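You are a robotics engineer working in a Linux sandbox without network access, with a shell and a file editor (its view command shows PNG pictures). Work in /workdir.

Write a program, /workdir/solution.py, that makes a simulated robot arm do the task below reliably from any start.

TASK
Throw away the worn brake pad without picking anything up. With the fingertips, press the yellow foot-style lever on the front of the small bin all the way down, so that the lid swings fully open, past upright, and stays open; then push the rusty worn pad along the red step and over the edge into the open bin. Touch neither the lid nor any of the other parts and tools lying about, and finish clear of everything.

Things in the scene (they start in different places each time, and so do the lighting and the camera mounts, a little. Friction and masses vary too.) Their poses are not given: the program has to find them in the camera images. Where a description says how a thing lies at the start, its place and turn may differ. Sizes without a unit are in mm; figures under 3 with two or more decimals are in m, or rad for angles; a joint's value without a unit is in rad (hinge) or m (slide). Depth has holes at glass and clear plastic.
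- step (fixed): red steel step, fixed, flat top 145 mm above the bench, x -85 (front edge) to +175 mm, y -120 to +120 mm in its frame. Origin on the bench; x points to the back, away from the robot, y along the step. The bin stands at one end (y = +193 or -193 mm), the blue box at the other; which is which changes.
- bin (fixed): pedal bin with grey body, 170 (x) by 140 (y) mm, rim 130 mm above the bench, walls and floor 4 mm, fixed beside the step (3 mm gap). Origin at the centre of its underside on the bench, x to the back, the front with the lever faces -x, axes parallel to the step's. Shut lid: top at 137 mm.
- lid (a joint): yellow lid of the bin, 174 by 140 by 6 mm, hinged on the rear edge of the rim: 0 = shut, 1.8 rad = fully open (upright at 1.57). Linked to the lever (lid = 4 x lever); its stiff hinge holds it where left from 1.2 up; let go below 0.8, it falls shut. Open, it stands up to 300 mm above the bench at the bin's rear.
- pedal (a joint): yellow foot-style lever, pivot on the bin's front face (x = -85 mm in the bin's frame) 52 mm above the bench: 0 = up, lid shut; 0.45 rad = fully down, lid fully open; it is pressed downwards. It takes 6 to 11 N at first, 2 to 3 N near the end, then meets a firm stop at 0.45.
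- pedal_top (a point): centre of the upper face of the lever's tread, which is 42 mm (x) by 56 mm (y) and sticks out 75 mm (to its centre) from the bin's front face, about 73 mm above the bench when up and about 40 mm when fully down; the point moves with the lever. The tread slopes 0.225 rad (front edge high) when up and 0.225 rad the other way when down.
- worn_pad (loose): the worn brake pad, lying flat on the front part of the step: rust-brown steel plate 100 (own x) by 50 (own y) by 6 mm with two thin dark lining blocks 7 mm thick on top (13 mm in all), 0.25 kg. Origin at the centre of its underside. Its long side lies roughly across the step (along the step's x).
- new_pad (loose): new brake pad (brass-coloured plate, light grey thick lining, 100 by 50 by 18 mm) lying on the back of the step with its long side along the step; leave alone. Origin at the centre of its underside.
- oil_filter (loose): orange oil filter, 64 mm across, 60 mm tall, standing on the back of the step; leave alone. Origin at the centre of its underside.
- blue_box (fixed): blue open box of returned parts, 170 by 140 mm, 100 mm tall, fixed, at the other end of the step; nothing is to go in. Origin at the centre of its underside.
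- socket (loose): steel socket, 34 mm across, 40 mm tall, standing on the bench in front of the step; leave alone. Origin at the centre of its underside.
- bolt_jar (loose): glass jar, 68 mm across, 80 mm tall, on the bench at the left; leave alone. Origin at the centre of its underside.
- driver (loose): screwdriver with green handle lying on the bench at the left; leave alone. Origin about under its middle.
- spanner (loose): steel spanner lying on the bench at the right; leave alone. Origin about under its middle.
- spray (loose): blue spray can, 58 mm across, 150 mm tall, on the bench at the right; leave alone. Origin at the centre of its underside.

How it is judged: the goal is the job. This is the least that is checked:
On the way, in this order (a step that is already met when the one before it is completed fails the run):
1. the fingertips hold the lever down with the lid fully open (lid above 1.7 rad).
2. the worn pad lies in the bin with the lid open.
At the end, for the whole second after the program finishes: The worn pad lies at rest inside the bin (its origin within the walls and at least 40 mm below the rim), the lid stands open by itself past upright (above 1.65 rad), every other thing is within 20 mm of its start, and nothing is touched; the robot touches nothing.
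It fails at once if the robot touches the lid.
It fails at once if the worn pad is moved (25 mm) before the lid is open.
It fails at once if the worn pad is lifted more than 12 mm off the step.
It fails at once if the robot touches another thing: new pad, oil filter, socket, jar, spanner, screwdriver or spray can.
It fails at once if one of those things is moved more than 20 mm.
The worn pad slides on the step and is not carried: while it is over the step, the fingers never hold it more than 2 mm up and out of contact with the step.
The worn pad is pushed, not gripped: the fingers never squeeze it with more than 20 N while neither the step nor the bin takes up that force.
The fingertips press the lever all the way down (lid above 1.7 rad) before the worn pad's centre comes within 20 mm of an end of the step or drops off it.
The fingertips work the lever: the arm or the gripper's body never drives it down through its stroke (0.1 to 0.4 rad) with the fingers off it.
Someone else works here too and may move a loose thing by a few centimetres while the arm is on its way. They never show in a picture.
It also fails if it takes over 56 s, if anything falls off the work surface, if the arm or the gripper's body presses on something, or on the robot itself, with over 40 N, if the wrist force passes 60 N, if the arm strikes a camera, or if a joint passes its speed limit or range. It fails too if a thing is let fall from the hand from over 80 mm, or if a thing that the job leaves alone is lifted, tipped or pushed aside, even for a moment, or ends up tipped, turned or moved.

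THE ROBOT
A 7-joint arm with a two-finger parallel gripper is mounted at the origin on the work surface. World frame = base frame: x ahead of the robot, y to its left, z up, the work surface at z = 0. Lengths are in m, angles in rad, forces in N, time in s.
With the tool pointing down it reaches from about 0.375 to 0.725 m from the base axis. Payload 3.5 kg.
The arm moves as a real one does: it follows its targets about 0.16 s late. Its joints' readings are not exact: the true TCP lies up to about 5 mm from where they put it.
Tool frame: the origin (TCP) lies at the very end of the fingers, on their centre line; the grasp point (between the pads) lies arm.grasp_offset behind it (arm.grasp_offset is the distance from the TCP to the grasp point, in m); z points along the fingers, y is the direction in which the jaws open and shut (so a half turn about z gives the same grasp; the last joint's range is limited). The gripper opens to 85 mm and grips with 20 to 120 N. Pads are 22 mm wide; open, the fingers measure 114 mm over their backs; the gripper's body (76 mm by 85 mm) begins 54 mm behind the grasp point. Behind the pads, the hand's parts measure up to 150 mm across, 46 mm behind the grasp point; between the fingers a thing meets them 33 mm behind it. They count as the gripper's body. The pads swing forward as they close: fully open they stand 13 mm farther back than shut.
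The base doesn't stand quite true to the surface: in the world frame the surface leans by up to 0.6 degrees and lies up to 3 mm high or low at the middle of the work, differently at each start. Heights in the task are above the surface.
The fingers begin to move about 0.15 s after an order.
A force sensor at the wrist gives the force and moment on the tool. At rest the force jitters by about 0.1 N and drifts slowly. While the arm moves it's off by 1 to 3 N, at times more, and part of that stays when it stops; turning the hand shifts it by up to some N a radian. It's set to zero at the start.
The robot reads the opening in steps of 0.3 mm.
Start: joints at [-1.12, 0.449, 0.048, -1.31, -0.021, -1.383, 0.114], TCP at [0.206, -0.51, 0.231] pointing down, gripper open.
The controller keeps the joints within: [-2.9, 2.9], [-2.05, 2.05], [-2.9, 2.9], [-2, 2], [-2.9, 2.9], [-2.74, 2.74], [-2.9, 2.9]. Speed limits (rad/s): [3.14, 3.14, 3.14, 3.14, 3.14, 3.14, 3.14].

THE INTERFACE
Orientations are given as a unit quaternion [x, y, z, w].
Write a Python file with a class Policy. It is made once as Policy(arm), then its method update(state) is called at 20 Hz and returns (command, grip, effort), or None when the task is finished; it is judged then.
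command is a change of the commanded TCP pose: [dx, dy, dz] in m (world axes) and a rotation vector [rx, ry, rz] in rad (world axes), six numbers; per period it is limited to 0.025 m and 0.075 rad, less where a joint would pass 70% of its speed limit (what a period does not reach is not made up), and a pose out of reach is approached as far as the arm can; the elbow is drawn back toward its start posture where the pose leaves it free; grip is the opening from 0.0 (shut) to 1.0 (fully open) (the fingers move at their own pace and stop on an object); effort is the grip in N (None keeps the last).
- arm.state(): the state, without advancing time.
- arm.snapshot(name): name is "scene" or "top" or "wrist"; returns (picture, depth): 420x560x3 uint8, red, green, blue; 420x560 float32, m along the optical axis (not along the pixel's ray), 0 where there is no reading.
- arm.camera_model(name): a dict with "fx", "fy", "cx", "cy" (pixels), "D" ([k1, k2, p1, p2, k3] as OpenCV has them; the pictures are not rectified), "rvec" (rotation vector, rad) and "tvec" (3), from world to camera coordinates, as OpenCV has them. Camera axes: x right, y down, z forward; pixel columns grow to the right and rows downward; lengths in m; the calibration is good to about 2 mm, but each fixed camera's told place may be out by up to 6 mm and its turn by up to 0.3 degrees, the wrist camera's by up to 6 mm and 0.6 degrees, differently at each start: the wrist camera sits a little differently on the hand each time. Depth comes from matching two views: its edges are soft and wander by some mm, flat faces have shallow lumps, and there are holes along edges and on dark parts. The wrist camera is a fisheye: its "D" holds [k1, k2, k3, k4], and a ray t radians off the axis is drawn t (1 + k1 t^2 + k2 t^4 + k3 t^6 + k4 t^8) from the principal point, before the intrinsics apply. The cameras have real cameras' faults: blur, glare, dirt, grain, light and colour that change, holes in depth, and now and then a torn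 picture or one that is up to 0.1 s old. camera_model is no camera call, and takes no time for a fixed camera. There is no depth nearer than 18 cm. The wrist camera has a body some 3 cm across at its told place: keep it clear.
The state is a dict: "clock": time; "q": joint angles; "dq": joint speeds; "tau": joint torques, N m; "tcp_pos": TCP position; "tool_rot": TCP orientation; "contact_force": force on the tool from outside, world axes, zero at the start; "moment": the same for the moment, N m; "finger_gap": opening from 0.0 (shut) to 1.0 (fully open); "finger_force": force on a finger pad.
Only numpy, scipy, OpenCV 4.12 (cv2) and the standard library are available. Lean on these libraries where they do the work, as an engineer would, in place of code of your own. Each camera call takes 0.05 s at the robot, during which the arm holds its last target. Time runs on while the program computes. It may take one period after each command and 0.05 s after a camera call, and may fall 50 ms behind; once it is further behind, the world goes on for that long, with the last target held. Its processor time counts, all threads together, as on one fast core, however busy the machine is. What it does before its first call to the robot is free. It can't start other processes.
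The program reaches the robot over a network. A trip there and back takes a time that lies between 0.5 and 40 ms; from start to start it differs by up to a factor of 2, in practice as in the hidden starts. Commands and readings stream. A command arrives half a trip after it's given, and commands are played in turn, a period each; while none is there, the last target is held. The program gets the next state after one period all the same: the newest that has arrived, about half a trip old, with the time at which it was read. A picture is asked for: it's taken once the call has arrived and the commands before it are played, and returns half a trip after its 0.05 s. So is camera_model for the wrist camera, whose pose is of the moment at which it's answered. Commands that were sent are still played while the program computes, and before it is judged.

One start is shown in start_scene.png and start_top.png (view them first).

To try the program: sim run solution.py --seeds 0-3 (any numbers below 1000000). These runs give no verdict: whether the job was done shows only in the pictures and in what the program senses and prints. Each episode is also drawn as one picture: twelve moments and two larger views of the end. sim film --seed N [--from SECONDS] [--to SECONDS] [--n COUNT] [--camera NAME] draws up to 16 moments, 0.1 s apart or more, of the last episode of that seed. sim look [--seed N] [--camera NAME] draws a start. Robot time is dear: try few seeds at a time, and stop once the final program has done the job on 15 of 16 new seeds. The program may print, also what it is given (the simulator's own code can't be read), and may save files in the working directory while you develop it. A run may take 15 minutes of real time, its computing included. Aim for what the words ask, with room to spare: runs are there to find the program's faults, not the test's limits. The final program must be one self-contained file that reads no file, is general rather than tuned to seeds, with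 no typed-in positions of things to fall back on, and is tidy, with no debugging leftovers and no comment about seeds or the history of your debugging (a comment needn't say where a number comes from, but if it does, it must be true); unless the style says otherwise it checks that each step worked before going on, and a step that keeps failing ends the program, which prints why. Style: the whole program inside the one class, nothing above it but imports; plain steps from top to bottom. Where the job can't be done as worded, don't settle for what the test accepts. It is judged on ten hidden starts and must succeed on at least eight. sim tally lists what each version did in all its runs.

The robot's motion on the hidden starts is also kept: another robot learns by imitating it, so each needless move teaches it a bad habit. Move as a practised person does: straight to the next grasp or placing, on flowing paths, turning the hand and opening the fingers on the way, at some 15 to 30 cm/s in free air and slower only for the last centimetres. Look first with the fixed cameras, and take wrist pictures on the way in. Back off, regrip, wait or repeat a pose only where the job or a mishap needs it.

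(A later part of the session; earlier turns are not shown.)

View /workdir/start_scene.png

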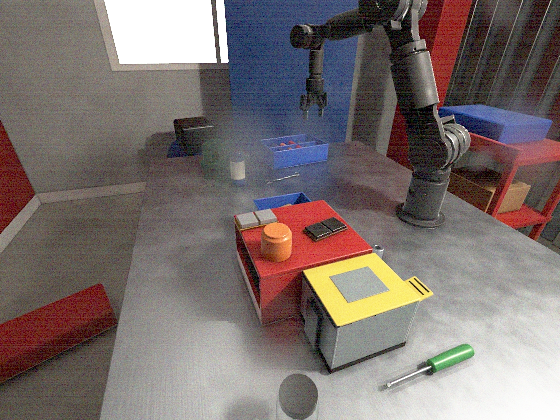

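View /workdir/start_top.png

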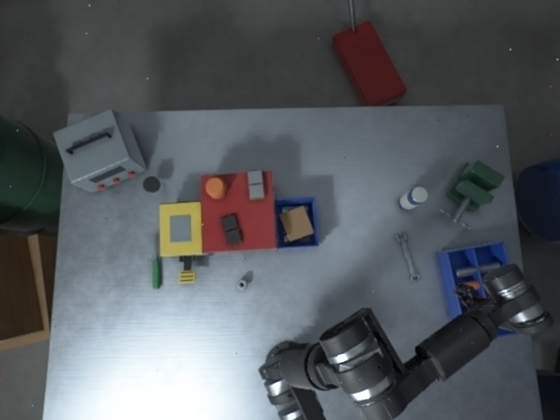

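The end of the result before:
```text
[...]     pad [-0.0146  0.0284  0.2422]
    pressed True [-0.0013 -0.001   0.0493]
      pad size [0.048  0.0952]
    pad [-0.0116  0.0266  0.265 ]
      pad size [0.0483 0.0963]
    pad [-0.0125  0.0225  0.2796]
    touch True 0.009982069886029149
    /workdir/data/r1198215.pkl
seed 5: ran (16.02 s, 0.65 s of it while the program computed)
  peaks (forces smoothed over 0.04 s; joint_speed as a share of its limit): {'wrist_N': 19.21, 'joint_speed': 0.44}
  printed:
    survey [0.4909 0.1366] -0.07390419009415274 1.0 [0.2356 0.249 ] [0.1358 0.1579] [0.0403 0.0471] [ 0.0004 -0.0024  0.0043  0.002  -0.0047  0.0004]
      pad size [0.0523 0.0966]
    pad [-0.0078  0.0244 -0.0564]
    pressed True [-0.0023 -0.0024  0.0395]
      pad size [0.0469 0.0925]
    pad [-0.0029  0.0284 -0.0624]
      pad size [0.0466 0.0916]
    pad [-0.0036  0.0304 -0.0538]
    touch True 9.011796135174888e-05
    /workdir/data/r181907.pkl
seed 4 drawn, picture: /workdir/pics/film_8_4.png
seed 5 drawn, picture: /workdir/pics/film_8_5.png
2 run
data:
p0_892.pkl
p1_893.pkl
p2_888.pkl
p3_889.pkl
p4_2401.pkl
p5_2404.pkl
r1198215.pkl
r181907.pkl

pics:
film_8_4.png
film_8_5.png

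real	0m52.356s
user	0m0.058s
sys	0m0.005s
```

View /workdir/pics/film_8_4.png

View /workdir/pics/film_8_5.png

```bash
cd /workdir; cat > tr.py <<'E'
import pickle,sys,numpy as np,cv2
np.set_printoptions(precision=1,suppress=True,linewidth=200,floatmode='fixed')
d=pickle.load(open(sys.argv[1],'rb'));v=d['vars']
c,s=np.cos(v['heading']),np.sin(v['heading']);A=np.array([[c,-s],[s,c]])
L=lambda p:np.r_[(p[:2]-v['origin'])@A,p[2]-v['bench']@np.r_[p[:2],1]]*1000
a,b=float(sys.argv[2]),float(sys.argv[3])
for st,t,y,cpu in d['tr']:
    if a<=st['clock']<=b: print('%.2f'%st['clock'],L(t),L(st['tcp_pos']),'F',np.r_[st['contact_force'][:2]@A,st['contact_force'][2]],'g%.2f q4 %.2f q7 %.2f cpu %.3f'%(st['finger_gap'],st['q'][3],st['q'][6],cpu))
for n,r,b,a in d['pics']: print(n,b['clock'],a['clock'])
E
cat > pv.py <<'E'
import pickle,sys,numpy as np,cv2
rows=[]
for f in sys.argv[1:]:
    d=pickle.load(open(f,'rb'))
    P=[p for p in d['pics'] if p[0]=='wrist']
    rows.append(np.hstack([p[1][0][...,::-1] for p in P[:4]]))
    rows.append(np.hstack([cv2.applyColorMap(np.clip(p[1][1]/.5*255,0,255).astype(np.uint8),cv2.COLORMAP_JET) for p in P[:4]]))
cv2.imwrite('a.png',np.vstack(rows))
E
python3 tr.py data/r1198215.pkl 2.5 20; python3 pv.py data/r1198215.pkl data/r181907.pkl
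```

View /workdir/a.png

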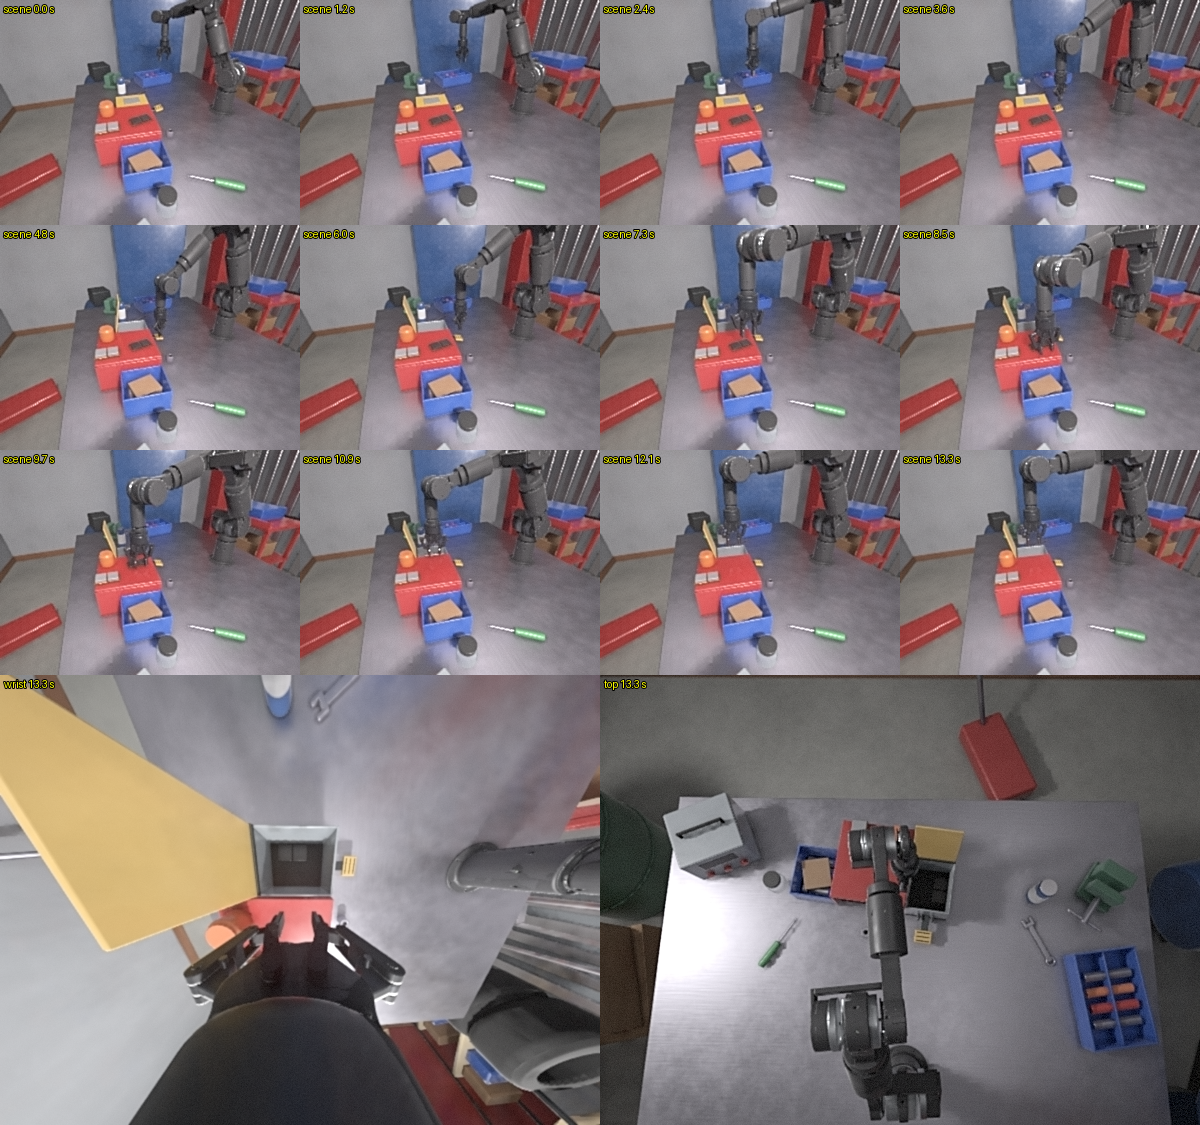

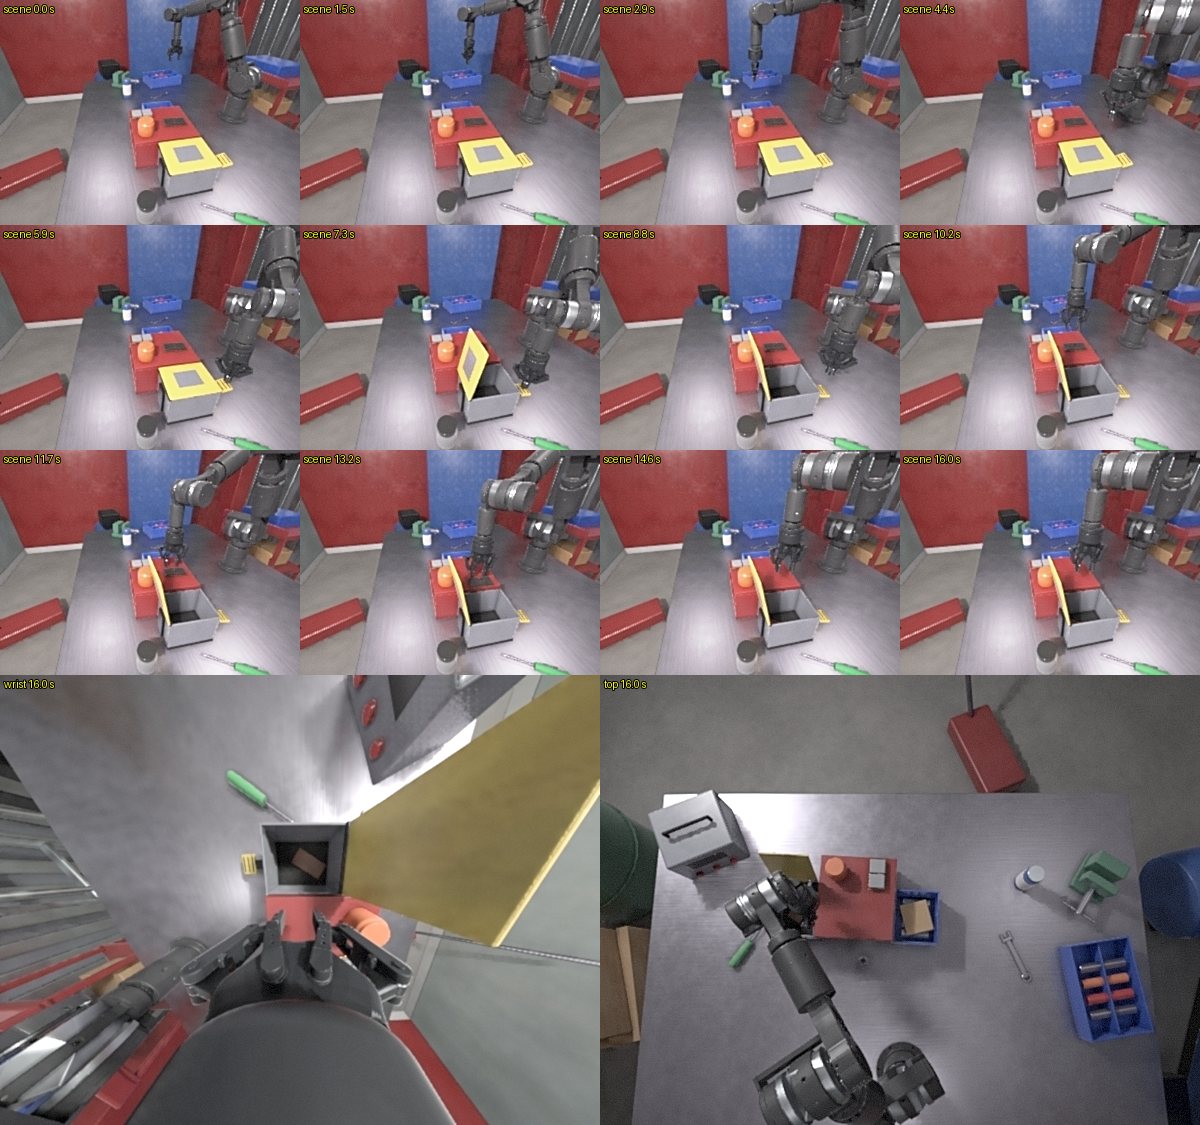

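```text
2.52 [-159.1 -258.5  221.9] [-160.4 -327.3  225.3] F [-0.2 -0.8  0.6] g0.00 q4 -1.65 q7 0.76 cpu 0.000
2.58 [-160.3 -244.6  221.1] [-159.5 -313.4  224.9] F [ 0.6 -0.7 -0.4] g0.00 q4 -1.66 q7 0.79 cpu 0.001
2.62 [-161.6 -231.0  218.1] [-159.1 -299.5  224.6] F [ 0.3 -0.5  1.4] g0.00 q4 -1.67 q7 0.81 cpu 0.000
2.67 [-162.7 -218.4  212.1] [-159.1 -285.6  224.2] F [ 0.9 -0.2  1.5] g0.00 q4 -1.68 q7 0.84 cpu 0.000
2.73 [-163.6 -208.0  202.9] [-159.4 -271.7  223.7] F [0.3 0.3 0.3] g0.00 q4 -1.69 q7 0.87 cpu 0.000
2.77 [-164.3 -200.9  191.8] [-160.0 -257.9  222.7] F [-0.8 -0.8  1.6] g0.00 q4 -1.70 q7 0.89 cpu 0.000
2.83 [-164.7 -196.8  181.0] [-160.8 -243.9  220.2] F [ 0.2 -0.3  1.4] g0.00 q4 -1.72 q7 0.92 cpu 0.000
2.88 [-164.9 -194.6  171.1] [-161.5 -229.8  215.6] F [-0.6  2.8 -0.3] g0.00 q4 -1.73 q7 0.94 cpu 0.000
2.92 [-165.0 -193.5  162.5] [-162.4 -218.5  209.0] F [0.5 2.1 1.8] g0.00 q4 -1.75 q7 0.97 cpu 0.000
2.98 [-165.0 -193.1  155.3] [-163.5 -209.6  201.3] F [-0.2  3.0 -0.0] g0.00 q4 -1.77 q7 0.99 cpu 0.000
3.02 [-165.0 -193.0  150.0] [-164.3 -202.9  192.2] F [-0.1  0.3 -0.7] g0.00 q4 -1.79 q7 1.00 cpu 0.000
3.08 [-165.0 -193.0  144.0] [-164.8 -197.7  182.9] F [ 0.2  0.8 -0.6] g0.00 q4 -1.81 q7 1.01 cpu 0.014
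3.22 [-165.0 -193.0  138.0] [-165.8 -192.3  161.7] F [ 0.8  0.8 -0.3] g0.00 q4 -1.84 q7 1.02 cpu 0.000
3.27 [-165.0 -193.0  132.0] [-165.9 -191.9  157.7] F [ 0.8  0.1 -0.1] g0.00 q4 -1.85 q7 1.03 cpu 0.000
3.32 [-165.0 -193.0  126.0] [-165.6 -192.1  154.1] F [ 1.2 -0.4  1.2] g0.00 q4 -1.85 q7 1.03 cpu 0.000
3.37 [-165.0 -193.0  120.0] [-165.5 -192.3  149.5] F [1.1 0.7 1.1] g0.00 q4 -1.86 q7 1.03 cpu 0.000
3.42 [-165.0 -193.0  114.0] [-165.6 -192.7  144.2] F [ 1.3 -0.4  0.3] g0.00 q4 -1.87 q7 1.03 cpu 0.000
3.47 [-165.0 -193.0  108.0] [-165.7 -192.9  138.4] F [ 0.9 -0.5 -0.6] g0.00 q4 -1.87 q7 1.03 cpu 0.000
3.52 [-165.0 -193.0  102.0] [-165.7 -193.2  132.5] F [-0.5 -0.1  1.3] g0.00 q4 -1.88 q7 1.03 cpu 0.000
3.57 [-165.0 -193.0   96.4] [-165.8 -193.4  126.6] F [ 1.1 -0.2  0.8] g0.00 q4 -1.89 q7 1.03 cpu 0.000
3.62 [-165.0 -193.0   92.4] [-165.8 -193.5  120.6] F [0.5 1.0 0.0] g0.00 q4 -1.89 q7 1.03 cpu 0.000
3.67 [-165.0 -193.0   90.0] [-165.8 -193.5  114.7] F [-0.5 -0.4 -0.7] g0.00 q4 -1.90 q7 1.03 cpu 0.000
3.72 [-165.0 -193.0   88.0] [-165.8 -193.5  108.8] F [1.1 0.2 1.0] g0.00 q4 -1.91 q7 1.03 cpu 0.002
3.77 [-165.0 -193.0   86.0] [-165.9 -193.6  103.4] F [ 0.2  0.2 -0.1] g0.00 q4 -1.91 q7 1.03 cpu 0.000
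3.82 [-165.0 -193.0   84.0] [-166.0 -193.7   98.8] F [-0.0  0.0  0.1] g0.00 q4 -1.92 q7 1.03 cpu 0.000
3.87 [-165.0 -193.0   82.0] [-165.9 -193.9   95.2] F [ 0.0 -0.1 -0.3] g0.00 q4 -1.92 q7 1.03 cpu 0.000
3.92 [-165.0 -193.0   80.0] [-165.9 -194.2   92.3] F [-0.3 -0.2 -0.5] g0.00 q4 -1.92 q7 1.03 cpu 0.000
3.97 [-165.0 -193.0   78.0] [-165.8 -194.3   89.8] F [ 0.2 -0.7 -0.4] g0.00 q4 -1.92 q7 1.03 cpu 0.000
4.02 [-165.0 -193.0   76.0] [-165.8 -194.3   87.5] F [ 0.5 -0.4 -0.4] g0.00 q4 -1.92 q7 1.02 cpu 0.000
4.07 [-165.0 -193.0   74.0] [-166.2 -194.3   85.8] F [-0.0  0.8  6.4] g-0.00 q4 -1.93 q7 1.02 cpu 0.000
4.12 [-165.0 -193.0   72.0] [-166.6 -194.2   83.9] F [-1.4 -0.3  7.5] g0.00 q4 -1.93 q7 1.02 cpu 0.000
4.17 [-165.0 -193.0   70.0] [-167.0 -194.2   81.7] F [-2.7 -1.4  8.6] g0.00 q4 -1.93 q7 1.02 cpu 0.000
4.22 [-165.0 -193.0   68.0] [-167.4 -194.2   79.6] F [-2.4 -0.2  7.9] g0.00 q4 -1.93 q7 1.02 cpu 0.000
4.27 [-165.0 -193.0   66.0] [-167.4 -194.2   77.5] F [-3.1 -0.1  7.1] g0.00 q4 -1.93 q7 1.02 cpu 0.000
4.32 [-165.0 -193.0   64.0] [-167.5 -194.2   75.5] F [-3.1 -0.5  6.7] g0.00 q4 -1.93 q7 1.01 cpu 0.000
4.37 [-165.0 -193.0   62.0] [-167.6 -194.2   73.4] F [-3.3  0.2  7.0] g0.00 q4 -1.93 q7 1.01 cpu 0.000
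4.42 [-165.0 -193.0   60.0] [-167.6 -194.2   71.4] F [-3.4 -0.2  7.5] g0.00 q4 -1.93 q7 1.01 cpu 0.000
4.47 [-165.0 -193.0   58.0] [-167.7 -194.2   69.4] F [-3.5  0.1  6.6] g0.00 q4 -1.94 q7 1.01 cpu 0.000
4.52 [-165.0 -193.0   56.0] [-167.7 -194.2   67.3] F [-3.4  0.3  6.8] g0.00 q4 -1.94 q7 1.01 cpu 0.000
4.57 [-165.0 -193.0   55.0] [-167.7 -194.2   65.4] F [-3.8  1.0  7.0] g-0.00 q4 -1.94 q7 1.01 cpu 0.000
4.62 [-165.0 -193.0   54.4] [-167.7 -194.2   63.3] F [-3.5  0.5  6.7] g-0.00 q4 -1.94 q7 1.01 cpu 0.000
4.67 [-165.0 -193.0   53.8] [-167.7 -194.2   61.3] F [-2.9  0.3  5.9] g-0.00 q4 -1.94 q7 1.01 cpu 0.000
4.72 [-165.0 -193.0   53.2] [-167.7 -194.2   59.5] F [-2.4 -0.3  4.6] g-0.00 q4 -1.94 q7 1.01 cpu 0.000
4.77 [-165.0 -193.0   52.6] [-167.6 -194.2   58.1] F [-2.0 -0.6  4.7] g-0.00 q4 -1.94 q7 1.01 cpu 0.000
4.82 [-165.0 -193.0   52.0] [-167.4 -194.2   56.9] F [-2.3 -0.4  4.4] g-0.00 q4 -1.94 q7 1.01 cpu 0.000
4.87 [-165.0 -193.0   51.4] [-167.1 -194.2   56.0] F [-1.7  0.5  3.9] g-0.00 q4 -1.94 q7 1.00 cpu 0.000
4.92 [-165.0 -193.0   50.8] [-167.0 -194.2   55.2] F [-1.9  0.3  3.3] g-0.00 q4 -1.94 q7 1.00 cpu 0.001
4.97 [-165.0 -193.0   50.2] [-166.8 -194.2   54.4] F [-2.3  0.0  2.8] g-0.00 q4 -1.94 q7 1.00 cpu 0.000
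5.02 [-165.0 -193.0   49.6] [-166.7 -194.2   53.7] F [-1.7 -0.2  2.6] g-0.00 q4 -1.94 q7 1.00 cpu 0.000
5.07 [-165.0 -193.0   49.0] [-166.7 -194.2   53.0] F [-1.8  0.4  2.1] g-0.00 q4 -1.94 q7 1.00 cpu 0.000
5.12 [-165.0 -193.0   48.4] [-166.6 -194.2   52.4] F [-1.1 -0.2  1.9] g-0.00 q4 -1.94 q7 1.00 cpu 0.000
5.17 [-165.0 -193.0   47.8] [-166.5 -194.1   51.7] F [-0.6  0.0  1.8] g-0.00 q4 -1.94 q7 1.00 cpu 0.000
5.22 [-165.0 -193.0   47.2] [-166.5 -194.2   51.1] F [ 0.0 -0.2  1.7] g-0.00 q4 -1.94 q7 1.00 cpu 0.000
5.27 [-165.0 -193.0   46.6] [-166.5 -194.1   50.5] F [ 0.4 -0.3  1.9] g-0.00 q4 -1.94 q7 0.99 cpu 0.000
5.32 [-165.0 -193.0   46.0] [-166.4 -194.1   49.9] F [ 0.4 -0.2  2.7] g-0.00 q4 -1.94 q7 0.99 cpu 0.000
5.37 [-165.0 -193.0   45.4] [-166.3 -194.2   49.5] F [-0.5  0.6 10.0] g-0.00 q4 -1.94 q7 0.99 cpu 0.000
5.42 [-165.0 -193.0   46.9] [-166.2 -194.1   49.3] F [-1.9  0.5 15.7] g-0.00 q4 -1.94 q7 0.99 cpu 0.000
5.47 [-165.0 -193.0   49.9] [-166.1 -194.1   49.1] F [-3.8  0.2 21.5] g-0.00 q4 -1.94 q7 0.99 cpu 0.001
5.52 [-165.0 -193.0   54.4] [-166.1 -194.1   49.0] F [-5.0  0.4 26.6] g-0.00 q4 -1.94 q7 0.99 cpu 0.000
5.57 [-165.0 -193.0   60.4] [-166.0 -194.0   49.0] F [-5.4  0.0 24.3] g-0.00 q4 -1.94 q7 0.99 cpu 0.000
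5.62 [-165.0 -193.0   67.9] [-166.1 -194.1   49.2] F [-4.5 -0.0 18.8] g-0.00 q4 -1.94 q7 0.99 cpu 0.000
5.67 [-165.0 -193.0   76.9] [-166.4 -194.1   49.9] F [ 0.4 -0.5  2.4] g-0.00 q4 -1.94 q7 0.99 cpu 0.000
5.72 [-165.0 -193.0   87.4] [-166.9 -194.4   52.1] F [ 0.7 -0.5  0.1] g-0.00 q4 -1.93 q7 0.98 cpu 0.000
5.77 [-165.0 -193.0   99.4] [-167.4 -195.1   56.6] F [ 0.3 -0.7 -0.2] g0.00 q4 -1.93 q7 0.98 cpu 0.000
5.82 [-165.0 -193.0  110.0] [-167.3 -195.1   63.0] F [-0.1 -1.1  0.1] g0.00 q4 -1.92 q7 0.98 cpu 0.000
5.87 [-164.7 -192.5  124.0] [-167.0 -194.9   70.7] F [-0.1 -0.9 -1.1] g0.00 q4 -1.92 q7 0.98 cpu 0.000
5.92 [-163.9 -190.7  137.8] [-166.7 -194.9   79.9] F [-0.1 -1.2 -1.2] g0.00 q4 -1.91 q7 0.98 cpu 0.000
5.97 [-162.3 -187.5  151.4] [-166.4 -194.8   90.0] F [ 0.8 -0.8 -1.7] g0.00 q4 -1.89 q7 0.98 cpu 0.000
6.02 [-159.9 -182.7  164.3] [-166.1 -194.7  101.1] F [ 0.4 -0.6  0.3] g0.00 q4 -1.88 q7 0.98 cpu 0.000
6.07 [-156.8 -176.2  176.4] [-165.9 -194.2  113.2] F [ 0.7 -0.2 -0.8] g0.01 q4 -1.86 q7 0.98 cpu 0.000
6.12 [-152.8 -168.2  187.1] [-165.2 -192.9  126.0] F [-0.4 -0.9 -1.0] g0.08 q4 -1.85 q7 0.99 cpu 0.000
6.17 [-148.2 -158.8  196.5] [-163.7 -190.5  139.1] F [-0.2 -0.3 -1.4] g0.17 q4 -1.82 q7 1.00 cpu 0.000
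6.22 [-143.0 -148.3  204.3] [-161.8 -187.2  151.9] F [ 0.9  0.3 -0.2] g0.26 q4 -1.80 q7 1.02 cpu 0.000
6.27 [-137.5 -137.1  210.6] [-159.1 -182.4  164.2] F [-0.9 -1.6 -0.2] g0.35 q4 -1.77 q7 1.04 cpu 0.000
6.32 [-131.8 -125.4  215.7] [-155.8 -175.6  175.5] F [-0.9 -1.3  0.1] g0.43 q4 -1.75 q7 1.07 cpu 0.000
6.37 [-125.8 -113.3  219.7] [-151.7 -167.5  185.7] F [-0.7 -0.3  0.1] g0.50 q4 -1.72 q7 1.10 cpu 0.000
6.42 [-119.8 -101.0  222.7] [-147.1 -158.4  195.2] F [ 0.8 -0.7 -0.3] g0.50 q4 -1.69 q7 1.14 cpu 0.000
6.47 [-113.7  -88.6  224.8] [-141.8 -148.2  203.5] F [-0.7 -2.3 -0.9] g0.50 q4 -1.66 q7 1.18 cpu 0.000
6.52 [-107.6  -76.1  226.3] [-136.5 -137.4  210.1] F [0.6 0.6 0.2] g0.50 q4 -1.63 q7 1.22 cpu 0.000
6.57 [-101.4  -63.6  227.2] [-130.8 -126.0  215.4] F [ 0.6  0.8 -0.0] g0.50 q4 -1.60 q7 1.27 cpu 0.001
6.62 [-95.2 -51.0 227.6] [-125.0 -114.2  219.5] F [-0.6  0.7 -0.3] g0.50 q4 -1.57 q7 1.31 cpu 0.000
6.67 [-89.1 -38.4 227.7] [-119.1 -102.1  222.7] F [ 0.1 -1.1  0.4] g0.50 q4 -1.54 q7 1.36 cpu 0.000
6.72 [-82.9 -25.9 227.6] [-113.0  -89.9  225.0] F [-0.4  0.6  0.0] g0.50 q4 -1.51 q7 1.41 cpu 0.000
6.77 [-76.7 -13.3 227.3] [-106.9  -77.5  226.6] F [-0.3  0.3 -1.3] g0.50 q4 -1.48 q7 1.45 cpu 0.000
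6.82 [-70.5  -0.8 226.8] [-100.8  -65.0  227.7] F [-0.4  1.1 -1.3] g0.50 q4 -1.45 q7 1.50 cpu 0.000
6.87 [-64.4  11.8 226.0] [-94.6 -52.5 228.3] F [-0.4  0.5 -0.5] g0.50 q4 -1.42 q7 1.54 cpu 0.000
6.92 [-58.2  24.3 224.9] [-88.4 -40.0 228.6] F [0.4 1.5 1.0] g0.50 q4 -1.39 q7 1.58 cpu 0.000
6.97 [-52.1  36.8 223.2] [-82.2 -27.4 228.6] F [2.1 0.2 0.7] g0.50 q4 -1.36 q7 1.63 cpu 0.000
7.02 [-46.2  48.7 220.9] [-76.0 -14.9 228.3] F [2.0 0.3 0.1] g0.50 q4 -1.33 q7 1.67 cpu 0.000
7.07 [-41.1  59.2 218.1] [-69.8  -2.3 227.8] F [-0.9 -1.4  0.4] g0.50 q4 -1.29 q7 1.71 cpu 0.000
7.12 [-36.7  68.1 214.7] [-63.6  10.2 226.8] F [ 0.4 -0.1 -1.3] g0.50 q4 -1.26 q7 1.74 cpu 0.000
7.17 [-33.2  75.3 210.7] [-57.4  22.7 225.5] F [-0.1 -0.4 -0.1] g0.50 q4 -1.22 q7 1.77 cpu 0.000
7.22 [-30.6  80.5 206.0] [-51.3  35.0 223.6] F [-0.0 -0.8 -0.3] g0.50 q4 -1.19 q7 1.80 cpu 0.000
7.27 [-29.1  83.5 201.0] [-45.2  47.3 221.1] F [2.7 2.6 0.5] g0.50 q4 -1.16 q7 1.83 cpu 0.000
7.32 [-28.6  84.6 196.7] [-41.1  58.2 218.0] F [2.1 0.2 2.1] g0.50 q4 -1.13 q7 1.85 cpu 0.000
7.37 [-28.6  84.7 195.0] [-37.6  67.5 214.3] F [ 0.3  1.0 -0.0] g0.50 q4 -1.11 q7 1.87 cpu 0.000
7.42 [-28.2  84.0 190.6] [-34.6  73.7 210.1] F [ 0.7  1.7 -0.2] g0.50 q4 -1.09 q7 1.88 cpu 0.046
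7.56 [-27.8  83.3 185.6] [-31.2  81.8 199.7] F [0.2 0.8 0.1] g0.50 q4 -1.08 q7 1.90 cpu 0.000
7.61 [-27.4  82.6 180.7] [-30.5  82.7 198.1] F [-0.1  0.6  0.7] g0.50 q4 -1.08 q7 1.90 cpu 0.000
7.66 [-27.0  81.9 175.8] [-29.6  83.2 196.7] F [-0.1  1.0  0.5] g0.50 q4 -1.08 q7 1.90 cpu 0.001
7.71 [-26.6  81.2 170.8] [-28.3  83.8 194.8] F [1.2 0.5 1.6] g0.50 q4 -1.08 q7 1.90 cpu 0.000
7.76 [-26.3  80.7 167.4] [-28.1  84.1 191.1] F [ 0.6 -0.2  0.7] g0.50 q4 -1.08 q7 1.90 cpu 0.000
7.81 [-26.3  80.6 167.0] [-28.3  84.3 186.5] F [ 0.7  0.4 -0.4] g0.50 q4 -1.09 q7 1.89 cpu 0.000
7.86 [-26.3  80.6 164.5] [-28.3  83.9 181.6] F [0.3 1.0 0.5] g0.50 q4 -1.10 q7 1.89 cpu 0.084
8.01 [-26.3  80.6 162.0] [-27.5  81.0 171.1] F [-0.2  0.8 -0.2] g0.50 q4 -1.12 q7 1.88 cpu 0.000
8.06 [-26.3  80.6 159.5] [-27.2  80.2 169.9] F [0.3 0.3 0.1] g0.50 q4 -1.12 q7 1.88 cpu 0.000
8.11 [-26.3  80.6 157.0] [-26.7  79.6 168.8] F [-0.3  0.2  0.1] g0.50 q4 -1.12 q7 1.87 cpu 0.000
8.16 [-26.3  80.6 154.5] [-26.5  79.0 167.1] F [ 0.4 -0.5  0.4] g0.50 q4 -1.12 q7 1.87 cpu 0.000
8.21 [-26.3  80.6 153.0] [-26.3  78.5 165.1] F [ 0.6 -0.0  0.1] g0.50 q4 -1.13 q7 1.87 cpu 0.000
8.26 [-26.3  80.6 152.2] [-26.1  78.0 162.8] F [0.4 0.7 0.6] g0.50 q4 -1.13 q7 1.87 cpu 0.001
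8.31 [-26.3  80.6 151.5] [-26.1  77.8 160.4] F [0.5 0.7 0.4] g0.50 q4 -1.13 q7 1.87 cpu 0.000
8.36 [-26.3  80.6 150.8] [-26.2  77.7 158.1] F [-0.4  1.0  0.0] g0.50 q4 -1.14 q7 1.87 cpu 0.000
8.41 [-26.3  80.6 150.0] [-26.2  77.6 156.2] F [-1.0  0.1 -0.1] g0.50 q4 -1.14 q7 1.87 cpu 0.000
8.46 [-26.2  80.5 151.5] [-26.2  77.8 155.0] F [-1.0 -0.5 12.5] g0.50 q4 -1.14 q7 1.87 cpu 0.001
8.51 [-25.9  79.2 154.2] [-26.3  77.8 155.0] F [-1.1 -0.5 11.2] g0.50 q4 -1.14 q7 1.87 cpu 0.000
8.56 [-25.3  77.0 156.1] [-26.3  77.8 154.9] F [-0.8 -0.7 12.2] g0.50 q4 -1.14 q7 1.87 cpu 0.000
8.61 [-24.6  74.4 157.3] [-26.3  77.8 154.9] F [-0.7 -0.3 14.4] g0.50 q4 -1.14 q7 1.87 cpu 0.000
8.66 [-23.8  71.6 158.1] [-26.3  77.8 154.9] F [-0.6  0.0 13.6] g0.50 q4 -1.14 q7 1.87 cpu 0.000
8.71 [-23.0  68.7 158.6] [-26.3  77.7 154.9] F [-0.7  0.1 13.9] g0.50 q4 -1.14 q7 1.87 cpu 0.001
8.76 [-22.3  65.9 158.8] [-26.3  77.6 155.0] F [-0.3 -0.0  8.5] g0.50 q4 -1.14 q7 1.87 cpu 0.000
8.81 [-21.5  63.0 159.0] [-26.5  77.4 155.1] F [1.9 1.1 3.5] g0.50 q4 -1.14 q7 1.86 cpu 0.000
8.86 [-21.0  61.3 159.0] [-27.0  76.0 155.2] F [-0.9  0.9 -0.2] g0.50 q4 -1.14 q7 1.86 cpu 0.000
8.91 [-20.6  56.8 159.0] [-26.2  72.9 155.9] F [ 0.1  1.4 -0.2] g0.50 q4 -1.14 q7 1.85 cpu 0.000
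8.96 [-20.2  51.9 159.0] [-24.9  69.6 157.0] F [0.9 0.8 0.2] g0.50 q4 -1.14 q7 1.85 cpu 0.000
9.01 [-19.7  46.9 159.0] [-23.6  66.4 158.0] F [ 0.2  0.1 -0.0] g0.50 q4 -1.14 q7 1.85 cpu 0.000
9.06 [-19.2  41.9 159.0] [-22.9  63.1 158.7] F [-0.1  0.7  0.8] g0.50 q4 -1.15 q7 1.84 cpu 0.000
9.11 [-18.8  36.9 159.0] [-22.7  59.3 159.0] F [-0.0  0.2  1.0] g0.50 q4 -1.15 q7 1.84 cpu 0.000
9.16 [-18.3  32.0 159.0] [-22.3  55.4 159.4] F [-0.4  1.7  0.9] g0.50 q4 -1.15 q7 1.83 cpu 0.000
9.21 [-17.9  27.0 159.0] [-21.7  50.8 159.6] F [-0.1  2.2  1.1] g0.50 q4 -1.16 q7 1.82 cpu 0.000
9.26 [-17.4  22.0 159.0] [-21.1  45.7 159.9] F [0.5 1.2 0.4] g0.50 q4 -1.16 q7 1.82 cpu 0.000
9.31 [-16.9  17.0 159.0] [-20.4  40.5 160.0] F [-0.0  2.1  0.3] g0.50 q4 -1.17 q7 1.82 cpu 0.000
9.36 [-16.5  12.0 159.0] [-19.9  35.4 160.0] F [0.5 1.4 0.6] g0.50 q4 -1.17 q7 1.81 cpu 0.000
9.41 [-16.0   7.1 159.0] [-19.3  30.2 160.0] F [ 0.1  2.3 -0.2] g0.50 q4 -1.18 q7 1.81 cpu 0.001
9.46 [-15.5   2.1 159.0] [-18.8  25.2 160.1] F [-0.1  1.4  0.4] g0.50 q4 -1.18 q7 1.81 cpu 0.000
9.51 [-15.1  -2.9 159.0] [-18.3  20.2 160.1] F [ 0.1  0.9 -0.3] g0.50 q4 -1.19 q7 1.81 cpu 0.000
9.56 [-14.6  -7.9 159.0] [-17.8  15.2 160.1] F [0.3 0.9 0.4] g0.50 q4 -1.19 q7 1.81 cpu 0.000
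9.61 [-14.2 -12.9 159.0] [-17.4  10.2 160.1] F [ 0.5  0.8 -0.7] g0.50 q4 -1.20 q7 1.81 cpu 0.000
9.66 [-13.7 -17.8 159.0] [-16.9   5.2 160.2] F [0.0 0.9 0.2] g0.50 q4 -1.20 q7 1.81 cpu 0.000
9.71 [-13.2 -22.8 159.0] [-16.4   0.3 160.2] F [-0.1  1.3  1.2] g0.50 q4 -1.20 q7 1.81 cpu 0.000
9.76 [-12.8 -27.8 159.0] [-16.0  -4.7 160.2] F [-0.7  1.0  0.1] g0.50 q4 -1.21 q7 1.81 cpu 0.000
9.81 [-12.3 -32.8 159.0] [-15.5  -9.6 160.2] F [ 0.5  0.7 -0.3] g0.50 q4 -1.21 q7 1.81 cpu 0.000
9.86 [-11.9 -37.7 159.0] [-15.0 -14.6 160.2] F [-0.9  0.8  0.4] g0.50 q4 -1.21 q7 1.81 cpu 0.000
9.91 [-11.4 -42.7 159.0] [-14.6 -19.6 160.2] F [-1.2  0.9 -0.0] g0.50 q4 -1.22 q7 1.81 cpu 0.000
9.96 [-10.9 -47.7 159.0] [-14.1 -24.5 160.2] F [-0.7  0.1 -0.3] g0.50 q4 -1.22 q7 1.82 cpu 0.000
10.01 [-10.5 -52.7 159.0] [-13.7 -29.5 160.2] F [-0.3  0.9  0.2] g0.50 q4 -1.22 q7 1.82 cpu 0.000
10.06 [-10.0 -57.7 159.0] [-13.2 -34.5 160.2] F [-0.9  0.9 -0.9] g0.50 q4 -1.23 q7 1.82 cpu 0.000
10.11 [ -9.6 -62.6 159.0] [-12.7 -39.4 160.2] F [-0.9  1.4 -1.2] g0.50 q4 -1.23 q7 1.82 cpu 0.000
10.16 [ -9.1 -67.6 159.0] [-12.3 -44.4 160.2] F [-0.6  1.4 -0.6] g0.50 q4 -1.23 q7 1.82 cpu 0.000
10.21 [ -8.6 -72.6 159.0] [-11.8 -49.4 160.2] F [ 0.4  3.0 -0.0] g0.50 q4 -1.23 q7 1.82 cpu 0.000
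10.26 [ -8.2 -77.6 159.0] [-11.3 -54.3 160.2] F [ 0.2  2.3 -0.5] g0.50 q4 -1.23 q7 1.83 cpu 0.000
10.31 [ -7.7 -82.6 159.0] [-10.9 -59.3 160.2] F [ 0.0  1.4 -0.8] g0.50 q4 -1.24 q7 1.83 cpu 0.000
10.36 [ -7.3 -87.5 159.0] [-10.4 -64.3 160.2] F [-0.1  2.2 -1.7] g0.50 q4 -1.24 q7 1.83 cpu 0.000
10.41 [ -6.8 -92.5 159.0] [-10.0 -69.3 160.2] F [-1.0  2.2 -1.3] g0.50 q4 -1.24 q7 1.83 cpu 0.000
10.46 [ -6.3 -97.5 159.0] [ -9.5 -74.2 160.3] F [-0.5  1.4 -0.4] g0.50 q4 -1.24 q7 1.83 cpu 0.000
10.51 [  -5.9 -102.5  159.0] [ -9.0 -79.2 160.3] F [-1.1  1.4 -1.4] g0.50 q4 -1.24 q7 1.82 cpu 0.000
10.56 [  -5.5 -107.1  159.0] [ -8.6 -84.2 160.3] F [ 0.4  1.3 -0.5] g0.50 q4 -1.24 q7 1.82 cpu 0.000
10.61 [  -5.2 -110.2  159.0] [ -8.1 -89.1 160.3] F [-0.5  1.8  0.3] g0.50 q4 -1.25 q7 1.82 cpu 0.001
10.66 [  -5.0 -111.8  159.0] [ -7.6 -94.0 160.4] F [-0.7  2.0  1.2] g0.50 q4 -1.25 q7 1.81 cpu 0.000
10.71 [  -5.0 -112.0  159.0] [ -7.1 -98.8 160.5] F [-0.1  2.2  2.3] g0.50 q4 -1.25 q7 1.81 cpu 0.000
10.76 [  -5.0 -112.0  161.0] [  -6.6 -103.2  160.7] F [-0.3  2.1  3.4] g0.50 q4 -1.25 q7 1.80 cpu 0.000
10.81 [  -5.0 -112.0  164.5] [  -6.1 -106.9  161.0] F [-0.3  2.2  5.9] g0.50 q4 -1.25 q7 1.80 cpu 0.001
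10.86 [  -5.0 -112.0  169.5] [  -5.8 -109.5  161.4] F [-0.7  2.4  9.3] g0.50 q4 -1.25 q7 1.80 cpu 0.000
10.91 [  -5.0 -112.0  176.0] [  -5.7 -111.5  161.6] F [-0.7  0.8 -0.1] g0.50 q4 -1.25 q7 1.80 cpu 0.000
10.96 [  -5.0 -112.0  184.0] [  -6.0 -113.4  161.9] F [1.0 0.8 0.0] g0.50 q4 -1.25 q7 1.80 cpu 0.000
11.01 [  -5.0 -112.0  193.5] [  -7.4 -115.5  163.3] F [-0.7  1.2 -0.6] g0.50 q4 -1.25 q7 1.80 cpu 0.000
11.06 [  -5.0 -112.0  201.5] [  -8.3 -117.2  167.1] F [-0.5  0.5 -0.3] g0.50 q4 -1.24 q7 1.80 cpu 0.000
11.11 [  -5.0 -112.0  208.0] [  -8.1 -116.4  172.7] F [-0.4  0.6 -0.7] g0.50 q4 -1.23 q7 1.80 cpu 0.000
11.16 [  -5.0 -112.0  213.0] [  -7.4 -115.4  179.7] F [-0.3  0.1  0.3] g0.50 q4 -1.22 q7 1.80 cpu 0.000
11.21 [  -5.0 -112.0  216.5] [  -6.8 -114.6  187.4] F [-0.8  0.3 -0.2] g0.50 q4 -1.21 q7 1.80 cpu 0.000
11.26 [  -5.0 -112.0  218.5] [  -6.5 -113.9  195.0] F [-0.3  1.0  0.5] g0.50 q4 -1.19 q7 1.80 cpu 0.000
11.31 [  -5.0 -112.0  219.0] [  -6.4 -113.4  201.9] F [-0.6  0.4  0.0] g0.50 q4 -1.18 q7 1.80 cpu 0.000
11.36 [  -5.0 -112.0  219.0] [  -6.3 -112.9  207.8] F [-1.0  0.6  0.0] g0.50 q4 -1.17 q7 1.80 cpu 0.000
11.41 [  -5.0 -112.0  219.0] [  -6.3 -112.5  212.4] F [-0.4  1.2 -0.1] g0.50 q4 -1.16 q7 1.80 cpu 0.000
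11.46 [  -5.0 -112.0  219.0] [  -6.3 -112.2  215.6] F [0.1 1.2 0.4] g0.50 q4 -1.16 q7 1.80 cpu 0.000
11.51 [  -5.0 -112.0  219.0] [  -6.3 -112.2  217.5] F [ 0.3  1.1 -0.2] g0.50 q4 -1.15 q7 1.80 cpu 0.000
11.56 [  -5.0 -112.0  219.0] [  -6.3 -112.4  218.6] F [-0.5  0.6 -0.0] g0.50 q4 -1.15 q7 1.80 cpu 0.000
11.61 [  -5.0 -112.0  219.0] [  -6.3 -112.5  219.1] F [-0.3  0.6 -0.1] g0.50 q4 -1.15 q7 1.80 cpu 0.000
11.66 [  -5.0 -112.0  219.0] [  -6.3 -112.6  219.4] F [ 0.1  0.9 -0.1] g0.50 q4 -1.15 q7 1.80 cpu 0.000
11.71 [  -5.0 -112.0  219.0] [  -6.3 -112.7  219.6] F [ 0.1  0.8 -0.2] g0.50 q4 -1.15 q7 1.80 cpu 0.025
top 0.5 0.5917
top 0.6417 0.725
wrist 3.075 3.1667
wrist 7.4167 7.5083
wrist 7.8583 7.9583
wrist 11.7083 11.8083
top 11.8083 11.8917
```

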